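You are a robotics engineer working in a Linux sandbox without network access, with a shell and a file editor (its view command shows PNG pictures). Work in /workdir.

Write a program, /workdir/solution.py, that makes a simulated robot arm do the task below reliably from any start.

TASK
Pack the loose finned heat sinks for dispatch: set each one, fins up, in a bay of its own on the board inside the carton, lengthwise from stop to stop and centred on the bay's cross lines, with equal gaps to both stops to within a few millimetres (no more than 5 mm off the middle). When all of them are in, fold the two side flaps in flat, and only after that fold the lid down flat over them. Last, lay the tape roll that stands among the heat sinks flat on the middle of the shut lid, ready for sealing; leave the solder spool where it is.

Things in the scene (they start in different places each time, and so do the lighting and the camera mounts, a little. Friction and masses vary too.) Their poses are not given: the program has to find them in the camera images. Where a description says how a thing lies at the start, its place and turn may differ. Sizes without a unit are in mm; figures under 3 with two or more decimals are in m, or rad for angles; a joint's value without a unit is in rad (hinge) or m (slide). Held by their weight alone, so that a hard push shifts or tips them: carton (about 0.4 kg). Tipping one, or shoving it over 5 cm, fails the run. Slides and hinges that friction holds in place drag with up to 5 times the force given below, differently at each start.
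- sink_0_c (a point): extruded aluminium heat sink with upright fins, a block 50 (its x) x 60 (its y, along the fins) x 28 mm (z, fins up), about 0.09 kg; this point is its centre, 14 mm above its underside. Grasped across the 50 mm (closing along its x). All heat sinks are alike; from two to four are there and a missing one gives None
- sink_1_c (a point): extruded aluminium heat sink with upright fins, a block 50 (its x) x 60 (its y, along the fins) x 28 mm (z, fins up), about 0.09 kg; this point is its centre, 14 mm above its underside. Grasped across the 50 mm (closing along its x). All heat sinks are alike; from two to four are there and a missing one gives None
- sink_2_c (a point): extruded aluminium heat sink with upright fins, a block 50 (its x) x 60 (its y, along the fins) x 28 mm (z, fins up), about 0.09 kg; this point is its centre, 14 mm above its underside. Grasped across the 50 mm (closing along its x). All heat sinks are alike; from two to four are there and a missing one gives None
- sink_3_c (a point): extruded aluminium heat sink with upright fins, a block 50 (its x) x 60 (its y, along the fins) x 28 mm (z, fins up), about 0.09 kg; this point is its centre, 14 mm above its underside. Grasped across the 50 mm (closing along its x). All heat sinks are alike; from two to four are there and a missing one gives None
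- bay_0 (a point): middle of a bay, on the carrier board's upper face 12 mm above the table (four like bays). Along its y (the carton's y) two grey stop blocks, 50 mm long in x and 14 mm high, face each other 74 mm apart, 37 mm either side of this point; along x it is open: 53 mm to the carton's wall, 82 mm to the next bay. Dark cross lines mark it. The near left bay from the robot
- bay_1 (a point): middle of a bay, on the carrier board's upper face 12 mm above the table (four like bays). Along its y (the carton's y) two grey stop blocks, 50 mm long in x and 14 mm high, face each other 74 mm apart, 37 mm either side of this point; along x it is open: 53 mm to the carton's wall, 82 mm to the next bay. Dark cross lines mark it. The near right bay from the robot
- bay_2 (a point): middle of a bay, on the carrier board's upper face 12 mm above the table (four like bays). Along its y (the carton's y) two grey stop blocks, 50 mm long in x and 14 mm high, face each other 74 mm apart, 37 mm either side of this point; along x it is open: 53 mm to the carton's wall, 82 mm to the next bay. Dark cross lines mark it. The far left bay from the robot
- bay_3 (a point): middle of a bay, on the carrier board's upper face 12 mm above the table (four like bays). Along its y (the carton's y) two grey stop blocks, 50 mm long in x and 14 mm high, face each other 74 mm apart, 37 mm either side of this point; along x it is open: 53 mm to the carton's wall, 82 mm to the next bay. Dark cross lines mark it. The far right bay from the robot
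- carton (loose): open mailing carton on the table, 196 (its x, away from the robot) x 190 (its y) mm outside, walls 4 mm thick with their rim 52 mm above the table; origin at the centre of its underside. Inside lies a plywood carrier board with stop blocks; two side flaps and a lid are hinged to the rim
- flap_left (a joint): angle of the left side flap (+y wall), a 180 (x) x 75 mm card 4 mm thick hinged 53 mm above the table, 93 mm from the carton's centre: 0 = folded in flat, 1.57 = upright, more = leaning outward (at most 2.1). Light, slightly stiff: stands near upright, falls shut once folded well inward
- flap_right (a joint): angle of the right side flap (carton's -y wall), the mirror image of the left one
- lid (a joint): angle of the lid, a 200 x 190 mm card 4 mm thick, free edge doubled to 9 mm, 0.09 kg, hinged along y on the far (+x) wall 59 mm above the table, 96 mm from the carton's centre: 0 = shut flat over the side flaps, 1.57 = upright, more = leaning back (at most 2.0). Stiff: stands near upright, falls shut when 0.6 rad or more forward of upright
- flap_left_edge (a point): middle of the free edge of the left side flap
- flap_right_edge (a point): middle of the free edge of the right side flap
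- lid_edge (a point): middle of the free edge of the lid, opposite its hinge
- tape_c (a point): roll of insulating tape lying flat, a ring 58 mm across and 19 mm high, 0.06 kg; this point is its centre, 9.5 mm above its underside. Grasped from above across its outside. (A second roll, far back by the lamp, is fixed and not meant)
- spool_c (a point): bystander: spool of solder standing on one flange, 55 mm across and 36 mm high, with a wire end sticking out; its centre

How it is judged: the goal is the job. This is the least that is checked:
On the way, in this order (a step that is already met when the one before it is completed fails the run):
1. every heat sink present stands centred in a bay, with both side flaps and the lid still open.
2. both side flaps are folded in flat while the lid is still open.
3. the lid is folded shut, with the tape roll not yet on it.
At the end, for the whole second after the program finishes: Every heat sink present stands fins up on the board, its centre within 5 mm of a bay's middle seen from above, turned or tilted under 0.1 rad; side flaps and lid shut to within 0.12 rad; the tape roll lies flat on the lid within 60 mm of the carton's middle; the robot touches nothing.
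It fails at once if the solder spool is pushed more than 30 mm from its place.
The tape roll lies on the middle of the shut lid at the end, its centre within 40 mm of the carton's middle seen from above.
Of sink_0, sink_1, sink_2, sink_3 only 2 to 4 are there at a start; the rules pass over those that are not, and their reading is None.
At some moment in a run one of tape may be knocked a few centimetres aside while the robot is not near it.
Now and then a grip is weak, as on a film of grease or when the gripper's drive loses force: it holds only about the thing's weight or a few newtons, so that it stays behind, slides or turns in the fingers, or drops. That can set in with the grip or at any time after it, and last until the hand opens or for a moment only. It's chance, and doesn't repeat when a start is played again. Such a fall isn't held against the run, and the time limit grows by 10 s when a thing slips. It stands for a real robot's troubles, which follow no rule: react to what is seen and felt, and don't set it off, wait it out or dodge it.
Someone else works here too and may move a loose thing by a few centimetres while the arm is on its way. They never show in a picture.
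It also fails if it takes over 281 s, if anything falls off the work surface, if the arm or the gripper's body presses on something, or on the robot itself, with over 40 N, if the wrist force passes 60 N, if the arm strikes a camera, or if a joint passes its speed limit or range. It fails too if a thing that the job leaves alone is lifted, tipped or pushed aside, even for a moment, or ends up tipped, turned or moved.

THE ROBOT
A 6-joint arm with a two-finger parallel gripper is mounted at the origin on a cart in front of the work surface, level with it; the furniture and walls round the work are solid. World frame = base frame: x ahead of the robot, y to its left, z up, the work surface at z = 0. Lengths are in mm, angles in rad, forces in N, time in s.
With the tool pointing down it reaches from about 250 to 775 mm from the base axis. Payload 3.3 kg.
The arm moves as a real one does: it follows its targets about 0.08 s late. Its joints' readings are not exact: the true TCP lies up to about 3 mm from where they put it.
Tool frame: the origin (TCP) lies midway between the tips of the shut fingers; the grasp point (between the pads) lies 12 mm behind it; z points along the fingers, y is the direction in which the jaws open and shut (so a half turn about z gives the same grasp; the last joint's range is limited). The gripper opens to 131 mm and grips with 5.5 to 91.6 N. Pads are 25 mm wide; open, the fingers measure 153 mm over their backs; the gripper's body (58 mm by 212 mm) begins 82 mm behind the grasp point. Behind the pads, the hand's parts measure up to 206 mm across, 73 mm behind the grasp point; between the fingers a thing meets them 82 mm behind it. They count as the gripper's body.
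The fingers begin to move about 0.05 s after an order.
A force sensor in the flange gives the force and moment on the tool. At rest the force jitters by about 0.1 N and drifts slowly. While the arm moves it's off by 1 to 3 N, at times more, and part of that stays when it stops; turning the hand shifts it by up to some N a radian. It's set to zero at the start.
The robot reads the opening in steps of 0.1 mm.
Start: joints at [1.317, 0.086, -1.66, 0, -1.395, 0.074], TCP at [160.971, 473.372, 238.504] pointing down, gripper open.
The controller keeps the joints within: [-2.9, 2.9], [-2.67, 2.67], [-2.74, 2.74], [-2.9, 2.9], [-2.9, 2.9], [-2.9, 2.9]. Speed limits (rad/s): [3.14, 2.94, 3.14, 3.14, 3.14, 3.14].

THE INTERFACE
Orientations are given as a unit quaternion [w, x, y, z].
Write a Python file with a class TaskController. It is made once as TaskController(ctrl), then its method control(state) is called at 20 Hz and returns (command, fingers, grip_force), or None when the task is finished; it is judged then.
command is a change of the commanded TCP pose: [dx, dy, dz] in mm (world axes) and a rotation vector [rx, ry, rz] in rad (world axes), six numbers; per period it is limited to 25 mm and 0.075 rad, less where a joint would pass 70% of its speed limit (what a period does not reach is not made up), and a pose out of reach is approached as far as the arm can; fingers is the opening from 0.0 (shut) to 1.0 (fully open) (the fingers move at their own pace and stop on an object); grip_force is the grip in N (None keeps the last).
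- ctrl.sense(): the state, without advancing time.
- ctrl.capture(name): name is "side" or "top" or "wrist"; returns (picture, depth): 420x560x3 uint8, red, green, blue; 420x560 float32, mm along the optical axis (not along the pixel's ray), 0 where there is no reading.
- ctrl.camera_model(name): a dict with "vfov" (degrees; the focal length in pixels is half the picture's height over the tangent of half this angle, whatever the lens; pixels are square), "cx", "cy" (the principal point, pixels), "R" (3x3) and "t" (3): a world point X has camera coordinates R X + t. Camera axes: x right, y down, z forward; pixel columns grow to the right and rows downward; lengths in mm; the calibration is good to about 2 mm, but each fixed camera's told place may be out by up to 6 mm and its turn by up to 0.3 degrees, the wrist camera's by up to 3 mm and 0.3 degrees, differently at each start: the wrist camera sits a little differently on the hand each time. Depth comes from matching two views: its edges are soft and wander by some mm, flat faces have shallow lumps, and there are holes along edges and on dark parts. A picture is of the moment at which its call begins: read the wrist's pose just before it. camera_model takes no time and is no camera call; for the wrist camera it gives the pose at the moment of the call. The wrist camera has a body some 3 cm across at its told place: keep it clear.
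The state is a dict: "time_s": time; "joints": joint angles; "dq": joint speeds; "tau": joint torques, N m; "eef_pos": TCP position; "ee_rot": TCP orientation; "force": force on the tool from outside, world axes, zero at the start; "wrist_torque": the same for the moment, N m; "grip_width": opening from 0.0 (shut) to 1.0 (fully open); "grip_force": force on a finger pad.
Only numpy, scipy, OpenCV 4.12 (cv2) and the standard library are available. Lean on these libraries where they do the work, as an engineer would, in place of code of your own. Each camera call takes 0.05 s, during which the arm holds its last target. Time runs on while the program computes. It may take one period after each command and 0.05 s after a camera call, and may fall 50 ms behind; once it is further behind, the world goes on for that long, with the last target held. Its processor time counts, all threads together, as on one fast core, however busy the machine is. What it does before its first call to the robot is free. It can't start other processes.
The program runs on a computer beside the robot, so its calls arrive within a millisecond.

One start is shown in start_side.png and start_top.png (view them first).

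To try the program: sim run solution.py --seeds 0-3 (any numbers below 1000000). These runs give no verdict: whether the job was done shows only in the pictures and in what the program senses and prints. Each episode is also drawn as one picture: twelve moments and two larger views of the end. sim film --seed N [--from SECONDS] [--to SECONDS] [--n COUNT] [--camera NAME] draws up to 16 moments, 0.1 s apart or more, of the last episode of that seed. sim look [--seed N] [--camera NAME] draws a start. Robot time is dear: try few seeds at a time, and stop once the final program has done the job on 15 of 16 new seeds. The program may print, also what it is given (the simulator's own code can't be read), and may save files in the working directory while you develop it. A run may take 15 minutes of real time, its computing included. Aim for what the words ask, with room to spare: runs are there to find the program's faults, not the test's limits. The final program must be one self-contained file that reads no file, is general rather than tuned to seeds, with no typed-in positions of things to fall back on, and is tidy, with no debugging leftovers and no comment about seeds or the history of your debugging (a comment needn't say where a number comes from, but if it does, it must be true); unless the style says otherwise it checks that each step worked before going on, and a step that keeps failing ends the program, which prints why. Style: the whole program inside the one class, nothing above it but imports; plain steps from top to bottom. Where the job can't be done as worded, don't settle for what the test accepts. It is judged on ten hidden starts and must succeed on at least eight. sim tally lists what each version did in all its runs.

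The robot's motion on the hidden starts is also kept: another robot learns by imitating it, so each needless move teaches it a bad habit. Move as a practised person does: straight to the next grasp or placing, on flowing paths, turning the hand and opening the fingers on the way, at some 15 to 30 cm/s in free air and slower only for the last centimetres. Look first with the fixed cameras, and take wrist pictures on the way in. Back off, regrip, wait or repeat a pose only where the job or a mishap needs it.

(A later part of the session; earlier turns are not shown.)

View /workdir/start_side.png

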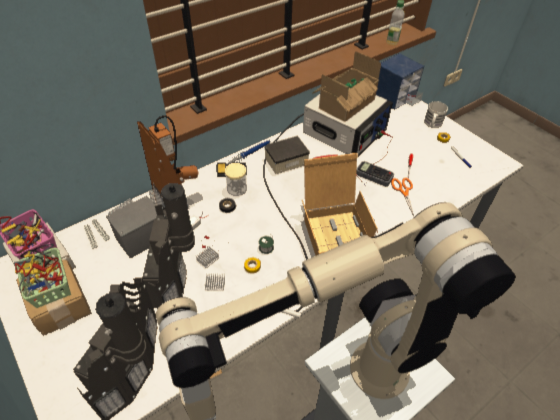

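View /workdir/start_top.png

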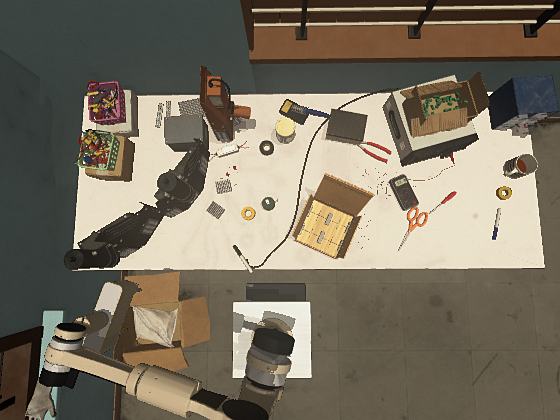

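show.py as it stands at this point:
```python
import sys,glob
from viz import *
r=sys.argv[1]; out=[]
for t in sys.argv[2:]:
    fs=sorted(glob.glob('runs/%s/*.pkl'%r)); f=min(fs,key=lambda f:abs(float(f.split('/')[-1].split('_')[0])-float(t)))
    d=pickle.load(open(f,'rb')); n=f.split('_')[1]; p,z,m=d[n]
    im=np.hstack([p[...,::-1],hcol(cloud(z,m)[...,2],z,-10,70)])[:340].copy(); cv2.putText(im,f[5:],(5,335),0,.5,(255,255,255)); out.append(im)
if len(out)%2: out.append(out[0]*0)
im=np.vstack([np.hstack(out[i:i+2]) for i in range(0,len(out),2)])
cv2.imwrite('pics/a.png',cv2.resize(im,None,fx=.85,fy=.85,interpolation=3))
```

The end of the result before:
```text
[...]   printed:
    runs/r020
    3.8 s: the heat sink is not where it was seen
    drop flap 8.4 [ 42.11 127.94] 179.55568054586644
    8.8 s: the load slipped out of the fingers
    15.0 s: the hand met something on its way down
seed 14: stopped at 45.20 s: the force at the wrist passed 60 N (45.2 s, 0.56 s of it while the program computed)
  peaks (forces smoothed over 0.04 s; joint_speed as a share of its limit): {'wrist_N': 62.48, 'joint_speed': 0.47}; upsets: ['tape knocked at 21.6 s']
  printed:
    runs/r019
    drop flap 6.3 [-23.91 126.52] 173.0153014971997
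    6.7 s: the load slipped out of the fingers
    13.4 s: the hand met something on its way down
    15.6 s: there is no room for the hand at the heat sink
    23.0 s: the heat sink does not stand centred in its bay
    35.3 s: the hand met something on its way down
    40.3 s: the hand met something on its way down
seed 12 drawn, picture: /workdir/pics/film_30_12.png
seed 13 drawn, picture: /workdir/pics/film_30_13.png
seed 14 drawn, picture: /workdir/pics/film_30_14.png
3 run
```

```bash
cd /workdir; for r in 18 20 19; do echo == $r; grep -vE 'cards|route' runs/r0$r/log.txt| awk '$1<27.1' | cut -c1-260; done;  python3 show.py r018 7 12 24 26;  cp pics/a.png pics/b.png; python3 show.py r020 2.6 3.8 9.3 14 16 19; cp pics/a.png pics/c.png; python3 show.py r019 7.2 14 23 34;python3 -c "
import cv2,numpy as np
cv2.imwrite('pics/b.png',np.vstack([cv2.imread('pics/%s.png'%k) for k in 'bca']))"
```

View /workdir/pics/b.png

```text
== 18
0.00 survey [ 416.16 -309.63   -0.4 ] {'left flap': 2.1, 'right flap': np.float64(1.9209701317632843), 'lid': np.float64(1.744706917099896)} [(array([464.,  89.,   0.]), np.float64(3.05)), (array([552.,  21.,   0.]), np.float64(0.22)), (array([636., 157.,   0.
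2.03 look [350.64 234.64 173.29] [('t', array([523.28, 183.12,   3.23]), 0.0, None, ''), ('h', array([460.54,  78.35,   3.23]), 3.03, None, '')]
2.78 look [454.62  85.61 127.77] [('t', array([526.56, 182.49,   3.6 ]), 0.0, None, ''), ('h', array([548.97,  14.75,   3.45]), 0.21, None, ''), ('h', array([461.51,  82.23,   3.45]), 3.05, None, '')]
3.13 look [462.96  79.7   78.59] [('t', array([526.72, 182.7 ,   3.48]), 0.0, None, ''), ('h', array([549.02,  15.37,   3.26]), 0.22, None, ''), ('h', array([461.84,  81.81,   3.26]), 3.04, None, '')]
4.03 close [461.84  81.81  15.26  -0.1    0.     0.  ]
4.28 closed 49.82753468516543
4.63 picked namespace(pose=array([461.84,  81.81,  15.26,  -0.1 ,   0.  ,   0.  ]), height=12, width=50.0, direct=True, cost=np.float64(1.9134604731380178), room=np.float64(35.742210388183594))
6.23 carton False [ 415.88 -311.71] -0.410 3.0
6.23 hold None
6.33 MISHAP the load slipped out of the fingers
6.78 carton False [ 416.26 -312.39] -0.408 3.4
6.78 look [ 436.52 -319.94  175.94] []
8.98 look [646.53 138.93 120.28] [('h', array([700.23,  62.72,   3.98]), 0.47, None, ''), ('h', array([628.43, 158.57,   3.98]), 2.29, None, '')]
9.33 look [641.35 149.35  75.3 ] [('h', array([628.65, 157.82,   3.75]), 2.29, None, '')]
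10.23 close [628.65 157.82  15.75  -0.85   0.     0.17]
10.48 closed 49.82753468516543
10.83 picked namespace(pose=array([628.65, 157.82,  15.75,  -0.85,   0.  ,   0.17]), height=12, width=50.0, direct=True, cost=np.float64(2.015909990590392), room=np.float64(28.905715942382812))
10.88 MISHAP the load slipped out of the fingers
11.53 look [635.52 148.87 111.32] [('h', array([626.95, 157.97,   3.93]), 2.29, None, '')]
11.93 look [637.59 148.65 118.69] [('h', array([627.12, 157.77,   3.99]), 2.29, None, '')]
12.28 look [635.3  147.16  77.86] [('h', array([627.1 , 157.23,   3.75]), 2.3, None, '')]
13.18 close [627.1  157.23  15.75  -0.84   0.     0.17]
13.43 closed 49.82753468516543
13.78 picked namespace(pose=array([627.1 , 157.23,  15.75,  -0.84,   0.  ,   0.17]), height=12, width=50.0, direct=True, cost=np.float64(2.061405503861516), room=np.float64(28.729217529296875))
15.88 carton False [ 416.29 -312.53] -0.408 3.5
15.88 hold namespace(centre=array([ 0.24,  0.  , -1.4 ]), pitch=np.float64(-0.17), roll=0.0)
16.43 carton True [ 416.76 -313.43] -0.408 3.6
16.43 hold namespace(centre=array([ 0.12,  0.  , -1.33]), pitch=np.float64(-0.17), roll=0.0)
17.33 release [ 433.99 -369.53   38.2    -1.98    0.4     0.17] [-0.01  0.33  0.23] [ 1.18  0.35 -0.99]
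18.13 carton True [ 416.47 -313.94] -0.406 3.7
18.13 look [ 407.54 -368.13  102.07] [('h', array([ 436.28, -370.54,   14.91]), 1.15, (41.0, -45.0), array([ 40.55, -44.17]))]
20.18 look [544.61   6.35 129.02] [('t', array([546.64, 212.01,   4.72]), 0.0, None, ''), ('h', array([550.14,  16.52,   3.76]), 0.24, None, '')]
20.53 look [549.73  13.72  78.15] [('h', array([550.1 ,  16.03,   3.54]), 0.21, None, '')]
21.43 close [550.1   16.03  15.54   0.21   0.     0.  ]
21.68 closed 49.82753468516543
22.03 picked namespace(pose=array([550.1 ,  16.03,  15.54,   0.21,   0.  ,   0.  ]), height=12, width=50.0, direct=True, cost=np.float64(2.309588856800037), room=np.float64(60.535247802734375))
23.43 carton True [ 416.47 -313.94] -0.406 3.7
23.43 hold namespace(centre=array([ 0.7 ,  0.  , -1.05]), pitch=np.float64(-0.0), roll=0.0)
24.23 carton True [ 415.32 -312.43] -0.407 2.6
24.23 hold namespace(centre=array([ 0.56,  0.  , -1.01]), pitch=np.float64(-0.0), roll=0.0)
24.88 MISHAP the hand met something on its way down
24.88 release [ 470.84 -285.61   50.89   -1.98    0.36    0.  ] [ 3.22 -1.84 -1.21] [ 9.2   1.81 26.51]
26.13 carton True [ 415.57 -312.14] -0.406 2.5
26.13 look [ 468.41 -284.03  161.22] [('h', array([ 435.38, -368.74,   14.51]), 1.15, (41.0, -45.0), array([ 40.55, -44.17])), ('h', array([ 474.27, -284.83,   14.59]), 1.27, None, array([43.14, 48.27]))]
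26.58 carton True [ 415.32 -312.5 ] -0.406 2.6
26.58 look [ 443.1  -275.95  141.  ] [('h', array([ 435.1 , -369.1 ,   14.58]), 1.15, (41.0, -45.0), array([ 40.55, -44.17])), ('h', array([ 478.31, -286.54,   14.57]), 1.25, None, array([47.6 , 48.75]))]
26.98 carton True [ 415.08 -313.01] -0.408 2.5
26.98 look [ 452.97 -281.49   85.22] [('h', array([ 434.78, -369.64,   14.47]), 1.15, (41.0, -45.0), array([ 40.55, -44.17])), ('h', array([ 473.81, -285.88,   14.36]), 1.28, None, array([43.15, 48.2 ]))]
26.98 MISHAP there is no room for the hand at the heat sink
== 20
0.00 survey [ 491.3  -242.75   -0.37] {'left flap': np.float64(1.8527335469264692), 'right flap': np.float64(1.8001402925426178), 'lid': np.float64(1.7952600522752757)} [(array([476.,  81.,   0.]), np.float64(1.66)), (array([524., 177.,   0.]), np.float64(0.31
2.19 look [407.3  164.95 152.62] [('h', array([468.  ,  75.15,   0.88]), 1.66, None, ''), ('h', array([499.72, 146.11,   0.88]), 0.31, None, '')]
2.69 look [464.18  83.17 125.69] [('h', array([663.22, -14.83,   1.08]), 1.66, None, ''), ('h', array([669.6 ,  85.02,   1.08]), 1.41, None, '')]
3.04 look [469.79  76.83  76.23] []
3.79 look [468.01  75.77 119.36] [('h', array([663.18, -15.3 ,   1.15]), 1.66, None, ''), ('h', array([669.59,  85.05,   1.15]), 1.39, None, '')]
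3.79 MISHAP the heat sink is not where it was seen
4.29 look [467.94  75.37 120.08] [('h', array([663.35, -14.89,   1.17]), 1.64, None, ''), ('h', array([669.88,  84.94,   1.17]), 1.38, None, '')]
5.34 look [664.33  84.89 123.94] [('h', array([660.36, -12.74,   1.61]), 1.67, None, ''), ('h', array([668.84,  88.2 ,   1.61]), 1.39, None, '')]
5.69 look [670.7   85.03  76.91] [('h', array([660.81, -12.89,   1.69]), 1.69, None, ''), ('h', array([668.86,  87.72,   1.69]), 1.38, None, '')]
6.59 close [668.86  87.72  13.69  -1.76   0.     0.  ]
6.84 closed 49.82753468516543
7.19 picked namespace(pose=array([668.86,  87.72,  13.69,  -1.76,   0.  ,   0.  ]), height=12, width=50.0, direct=True, cost=np.float64(0.21223553146275154), room=np.float64(32.382659912109375))
8.69 carton True [ 483.47 -243.23] -0.386 1.2
8.69 hold None
8.84 MISHAP the load slipped out of the fingers
9.29 carton True [ 484.49 -243.36] -0.386 1.4
9.29 look [ 522.04 -269.31  177.96] []
10.74 look [656.86 -16.25 124.34] [('h', array([661.08, -10.72,   1.57]), 1.68, None, '')]
11.09 look [661.92 -11.71  77.12] [('h', array([661.23, -11.36,   1.66]), 1.65, None, '')]
11.99 close [661.23 -11.36  13.66  -1.49   0.     0.  ]
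12.24 closed 49.82753468516543
12.59 picked namespace(pose=array([661.23, -11.36,  13.66,  -1.49,   0.  ,   0.  ]), height=12, width=50.0, direct=True, cost=np.float64(0.5772923724365082), room=np.float64(43.10234451293945))
13.84 carton True [ 484.49 -243.36] -0.386 1.4
13.84 hold namespace(centre=array([ 1.43,  0.  , -1.77]), pitch=np.float64(-0.0), roll=0.0)
14.49 carton True [ 484.9  -243.92] -0.386 1.4
14.49 hold namespace(centre=array([ 1.26,  0.  , -1.7 ]), pitch=np.float64(-0.0), roll=0.0)
15.04 MISHAP the hand met something on its way down
15.04 release [ 506.96 -299.57   57.98   -1.96    0.32    0.  ] [ 1.03 -0.64 -2.95] [ 7.74  0.5  23.57]
16.24 carton True [ 484.89 -243.65] -0.385 1.3
16.24 look [ 506.62 -299.01  164.78] [('h', array([ 505.95, -298.35,   37.59]), 1.18, None, array([ 40.04, -42.8 ]))]
16.69 carton True [ 484.8  -243.97] -0.386 1.2
16.69 look [ 477.71 -287.4   155.66] [('h', array([ 505.77, -298.75,   37.39]), 1.17, None, array([ 40.05, -42.87]))]
17.04 carton True [ 484.8 -244.2] -0.386 1.4
17.04 look [ 486.45 -292.78  112.87] [('h', array([ 504.83, -298.8 ,   38.62]), 1.16, None, array([ 39.11, -43.05]))]
17.94 close [ 504.83 -298.8    54.22   -1.98    0.36    0.  ]
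18.14 closed 53.7281750266809
18.79 picked namespace(pose=array([ 504.83, -298.8 ,   54.22,   -1.98,    0.36,    0.  ]), height=15.6, width=50.0, direct=True, cost=np.float64(2.006219937069403), room=np.float64(13.419476509094238))
18.84 carton True [ 484.8 -244.2] -0.386 1.4
18.84 hold namespace(centre=array([ 1.35,  0.  , -2.55]), pitch=np.float64(-0.0), roll=np.float64(-0.3685087568741551))
19.39 carton True [ 484.88 -243.84] -0.387 1.5
19.39 hold namespace(centre=array([ 1.44,  0.  , -2.42]), pitch=np.float64(-0.0), roll=np.float64(-0.3683592054704358))
== 19
0.00 survey [ 438.86 -223.55   -0.21] {'left flap': np.float64(1.8734709828960638), 'right flap': np.float64(1.8918462984919087), 'lid': np.float64(1.7995281473890596)} [(array([400., 237.,   0.]), np.float64(1.88)), (array([492., -15.,   0.]), np.float64(2.79
1.61 look [246.75 389.93 200.39] [('h', array([395.46, 234.41,  -0.51]), 1.86, None, '')]
2.91 look [393.87 241.51 127.68] [('t', array([525.18, 238.41,   0.08]), 0.0, None, ''), ('h', array([397.73, 240.18,   0.08]), 1.88, None, '')]
3.26 look [397.77 237.66  75.09] [('t', array([524.79, 238.16,   0.24]), 0.0, None, ''), ('h', array([398.22, 240.25,   0.24]), 1.87, None, '')]
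4.16 close [398.22 240.25  12.24  -1.27   0.     0.  ]
4.41 closed 49.82753468516543
4.76 picked namespace(pose=array([398.22, 240.25,  12.24,  -1.27,   0.  ,   0.  ]), height=12, width=50.0, direct=True, cost=np.float64(0.5561957530039963), room=np.float64(20.683990478515625))
6.56 carton True [ 431.71 -231.52] -0.205 -0.6
6.56 hold None
6.71 MISHAP the load slipped out of the fingers
7.16 carton True [ 432.94 -231.26] -0.205 0.2
7.16 look [ 462.29 -241.39  175.75] []
8.91 look [620.36  59.42 124.17] [('h', array([622.64,  52.1 ,   0.6 ]), 0.92, None, '')]
9.31 look [623.91  62.67  69.54] [('h', array([622.6 ,  51.93,   0.71]), 0.9, None, '')]
10.21 close [622.6   51.93  12.71  -2.24   0.     0.  ]
10.46 closed 49.82753468516543
10.81 picked namespace(pose=array([622.6 ,  51.93,  12.71,  -2.24,   0.  ,   0.  ]), height=12, width=50.0, direct=True, cost=np.float64(0.5508548088171406), room=np.float64(39.129371643066406))
12.16 carton True [ 432.05 -231.6 ] -0.205 -0.3
12.16 hold namespace(centre=array([ 0.87,  0.  , -1.66]), pitch=np.float64(-0.0), roll=0.0)
12.86 carton True [ 433.37 -231.58] -0.205 0.1
12.86 hold namespace(centre=array([ 0.82,  0.  , -1.71]), pitch=np.float64(-0.0), roll=0.0)
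13.41 MISHAP the hand met something on its way down
13.41 release [ 463.38 -285.01   58.39   -1.78    0.32    0.  ] [ 1.34 -0.87 -3.71] [ 0.96 -0.63 -4.67]
14.66 carton True [ 433.57 -231.19] -0.205 0.9
14.66 look [ 463.89 -285.31  166.64] [('h', array([ 470.48, -284.02,   11.61]), 1.08, None, array([ 46.9, -44.2]))]
15.21 carton True [ 433.57 -231.19] -0.205 0.9
15.21 look [ 450.59 -274.84  144.89] [('h', array([ 469.41, -284.16,   11.65]), 1.11, None, array([ 45.88, -44.56]))]
15.56 carton True [ 433.57 -231.19] -0.205 0.9
15.56 look [ 458.79 -277.91   92.73] [('h', array([ 470.16, -284.93,   11.79]), 1.08, None, array([ 46.77, -45.16]))]
15.56 MISHAP there is no room for the hand at the heat sink
16.61 carton True [ 433.57 -231.19] -0.205 0.9
16.61 look [ 462.92 -280.45  164.95] [('h', array([ 393.53, -268.45,   23.38]), 0.71, None, array([-31.61, -44.63])), ('h', array([ 470.27, -284.33,   11.67]), 1.08, None, array([ 46.76, -44.55]))]
17.21 carton True [ 433.57 -231.19] -0.205 0.9
17.21 look [ 396.13 -261.51  153.24] [('h', array([ 393.74, -269.61,   23.38]), 0.68, None, array([-31.17, -45.73]))]
17.56 carton True [ 433.57 -231.19] -0.205 0.9
17.56 look [ 390.67 -263.24  104.5 ] [('h', array([ 391.29, -267.26,   23.57]), 0.67, None, array([-34.04, -43.93]))]
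18.56 close [ 391.29 -267.26   36.77   -2.47    0.12    0.  ]
18.81 closed 51.33745997865529
19.56 picked namespace(pose=array([ 391.29, -267.26,   36.77,   -2.47,    0.12,    0.  ]), height=13.2, width=50.0, direct=True, cost=np.float64(3.7696406084010308), room=np.float64(4.149837017059326))
20.11 carton True [ 433.57 -231.19] -0.205 0.9
20.11 hold namespace(centre=array([-1.33,  0.  ,  1.59]), pitch=np.float64(0.16853606961032522), roll=np.float64(-0.2683764811067774))
20.76 carton True [ 431.82 -232.08] -0.206 -0.8
20.76 hold namespace(centre=array([-4.32,  0.  ,  1.15]), pitch=np.float64(0.16853606961032522), roll=np.float64(-0.2703938445629378))
21.71 release [ 479.12 -201.14   31.66   -1.78    0.34   -0.17] [ 0.13 -0.09 -0.98] [-0.57  1.33  6.03]
22.41 carton True [ 431.55 -232.6 ] -0.206 -0.8
22.41 look [ 457.7  -188.54   96.39] [('h', array([ 468.6 , -285.36,   11.02]), 1.1, None, array([ 47.06, -44.07]))]
22.71 carton True [ 431.79 -232.21] -0.205 -1.1
22.71 look [ 446.86 -178.77  154.97] [('h', array([ 468.8 , -284.92,   10.72]), 1.08, None, array([ 46.98, -44.06]))]
23.01 MISHAP the heat sink does not stand centred in its bay
23.46 carton True [ 431.78 -232.11] -0.205 -1.2
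23.46 look [ 447.42 -175.75  165.44] [('h', array([ 469.16, -285.11,   10.64]), 1.08, None, array([ 47.38, -44.28]))]
24.11 carton True [ 431.78 -232.11] -0.205 -1.2
24.11 look [ 436.63 -256.59  131.21] [('h', array([ 470.29, -285.08,   11.31]), 1.08, None, array([ 48.47, -44.02]))]
24.46 carton True [ 431.78 -232.11] -0.205 -1.2
24.46 look [ 450.87 -273.06   83.13] [('h', array([ 469.9 , -285.25,   11.58]), 1.08, None, array([ 48.13, -44.27]))]
25.36 close [ 469.9  -285.25   27.18   -2.06    0.36    0.  ]
25.61 closed 52.72155816435433
26.41 picked namespace(pose=array([ 469.9 , -285.25,   27.18,   -2.06,    0.36,    0.  ]), height=15.6, width=50.0, direct=True, cost=np.float64(4.324701778155372), room=np.float64(5.064552307128906))
26.61 carton True [ 431.78 -232.11] -0.205 -1.2
26.61 hold namespace(centre=array([1.16, 0.  , 1.25]), pitch=np.float64(-0.0), roll=np.float64(-0.3608520238517135))
```

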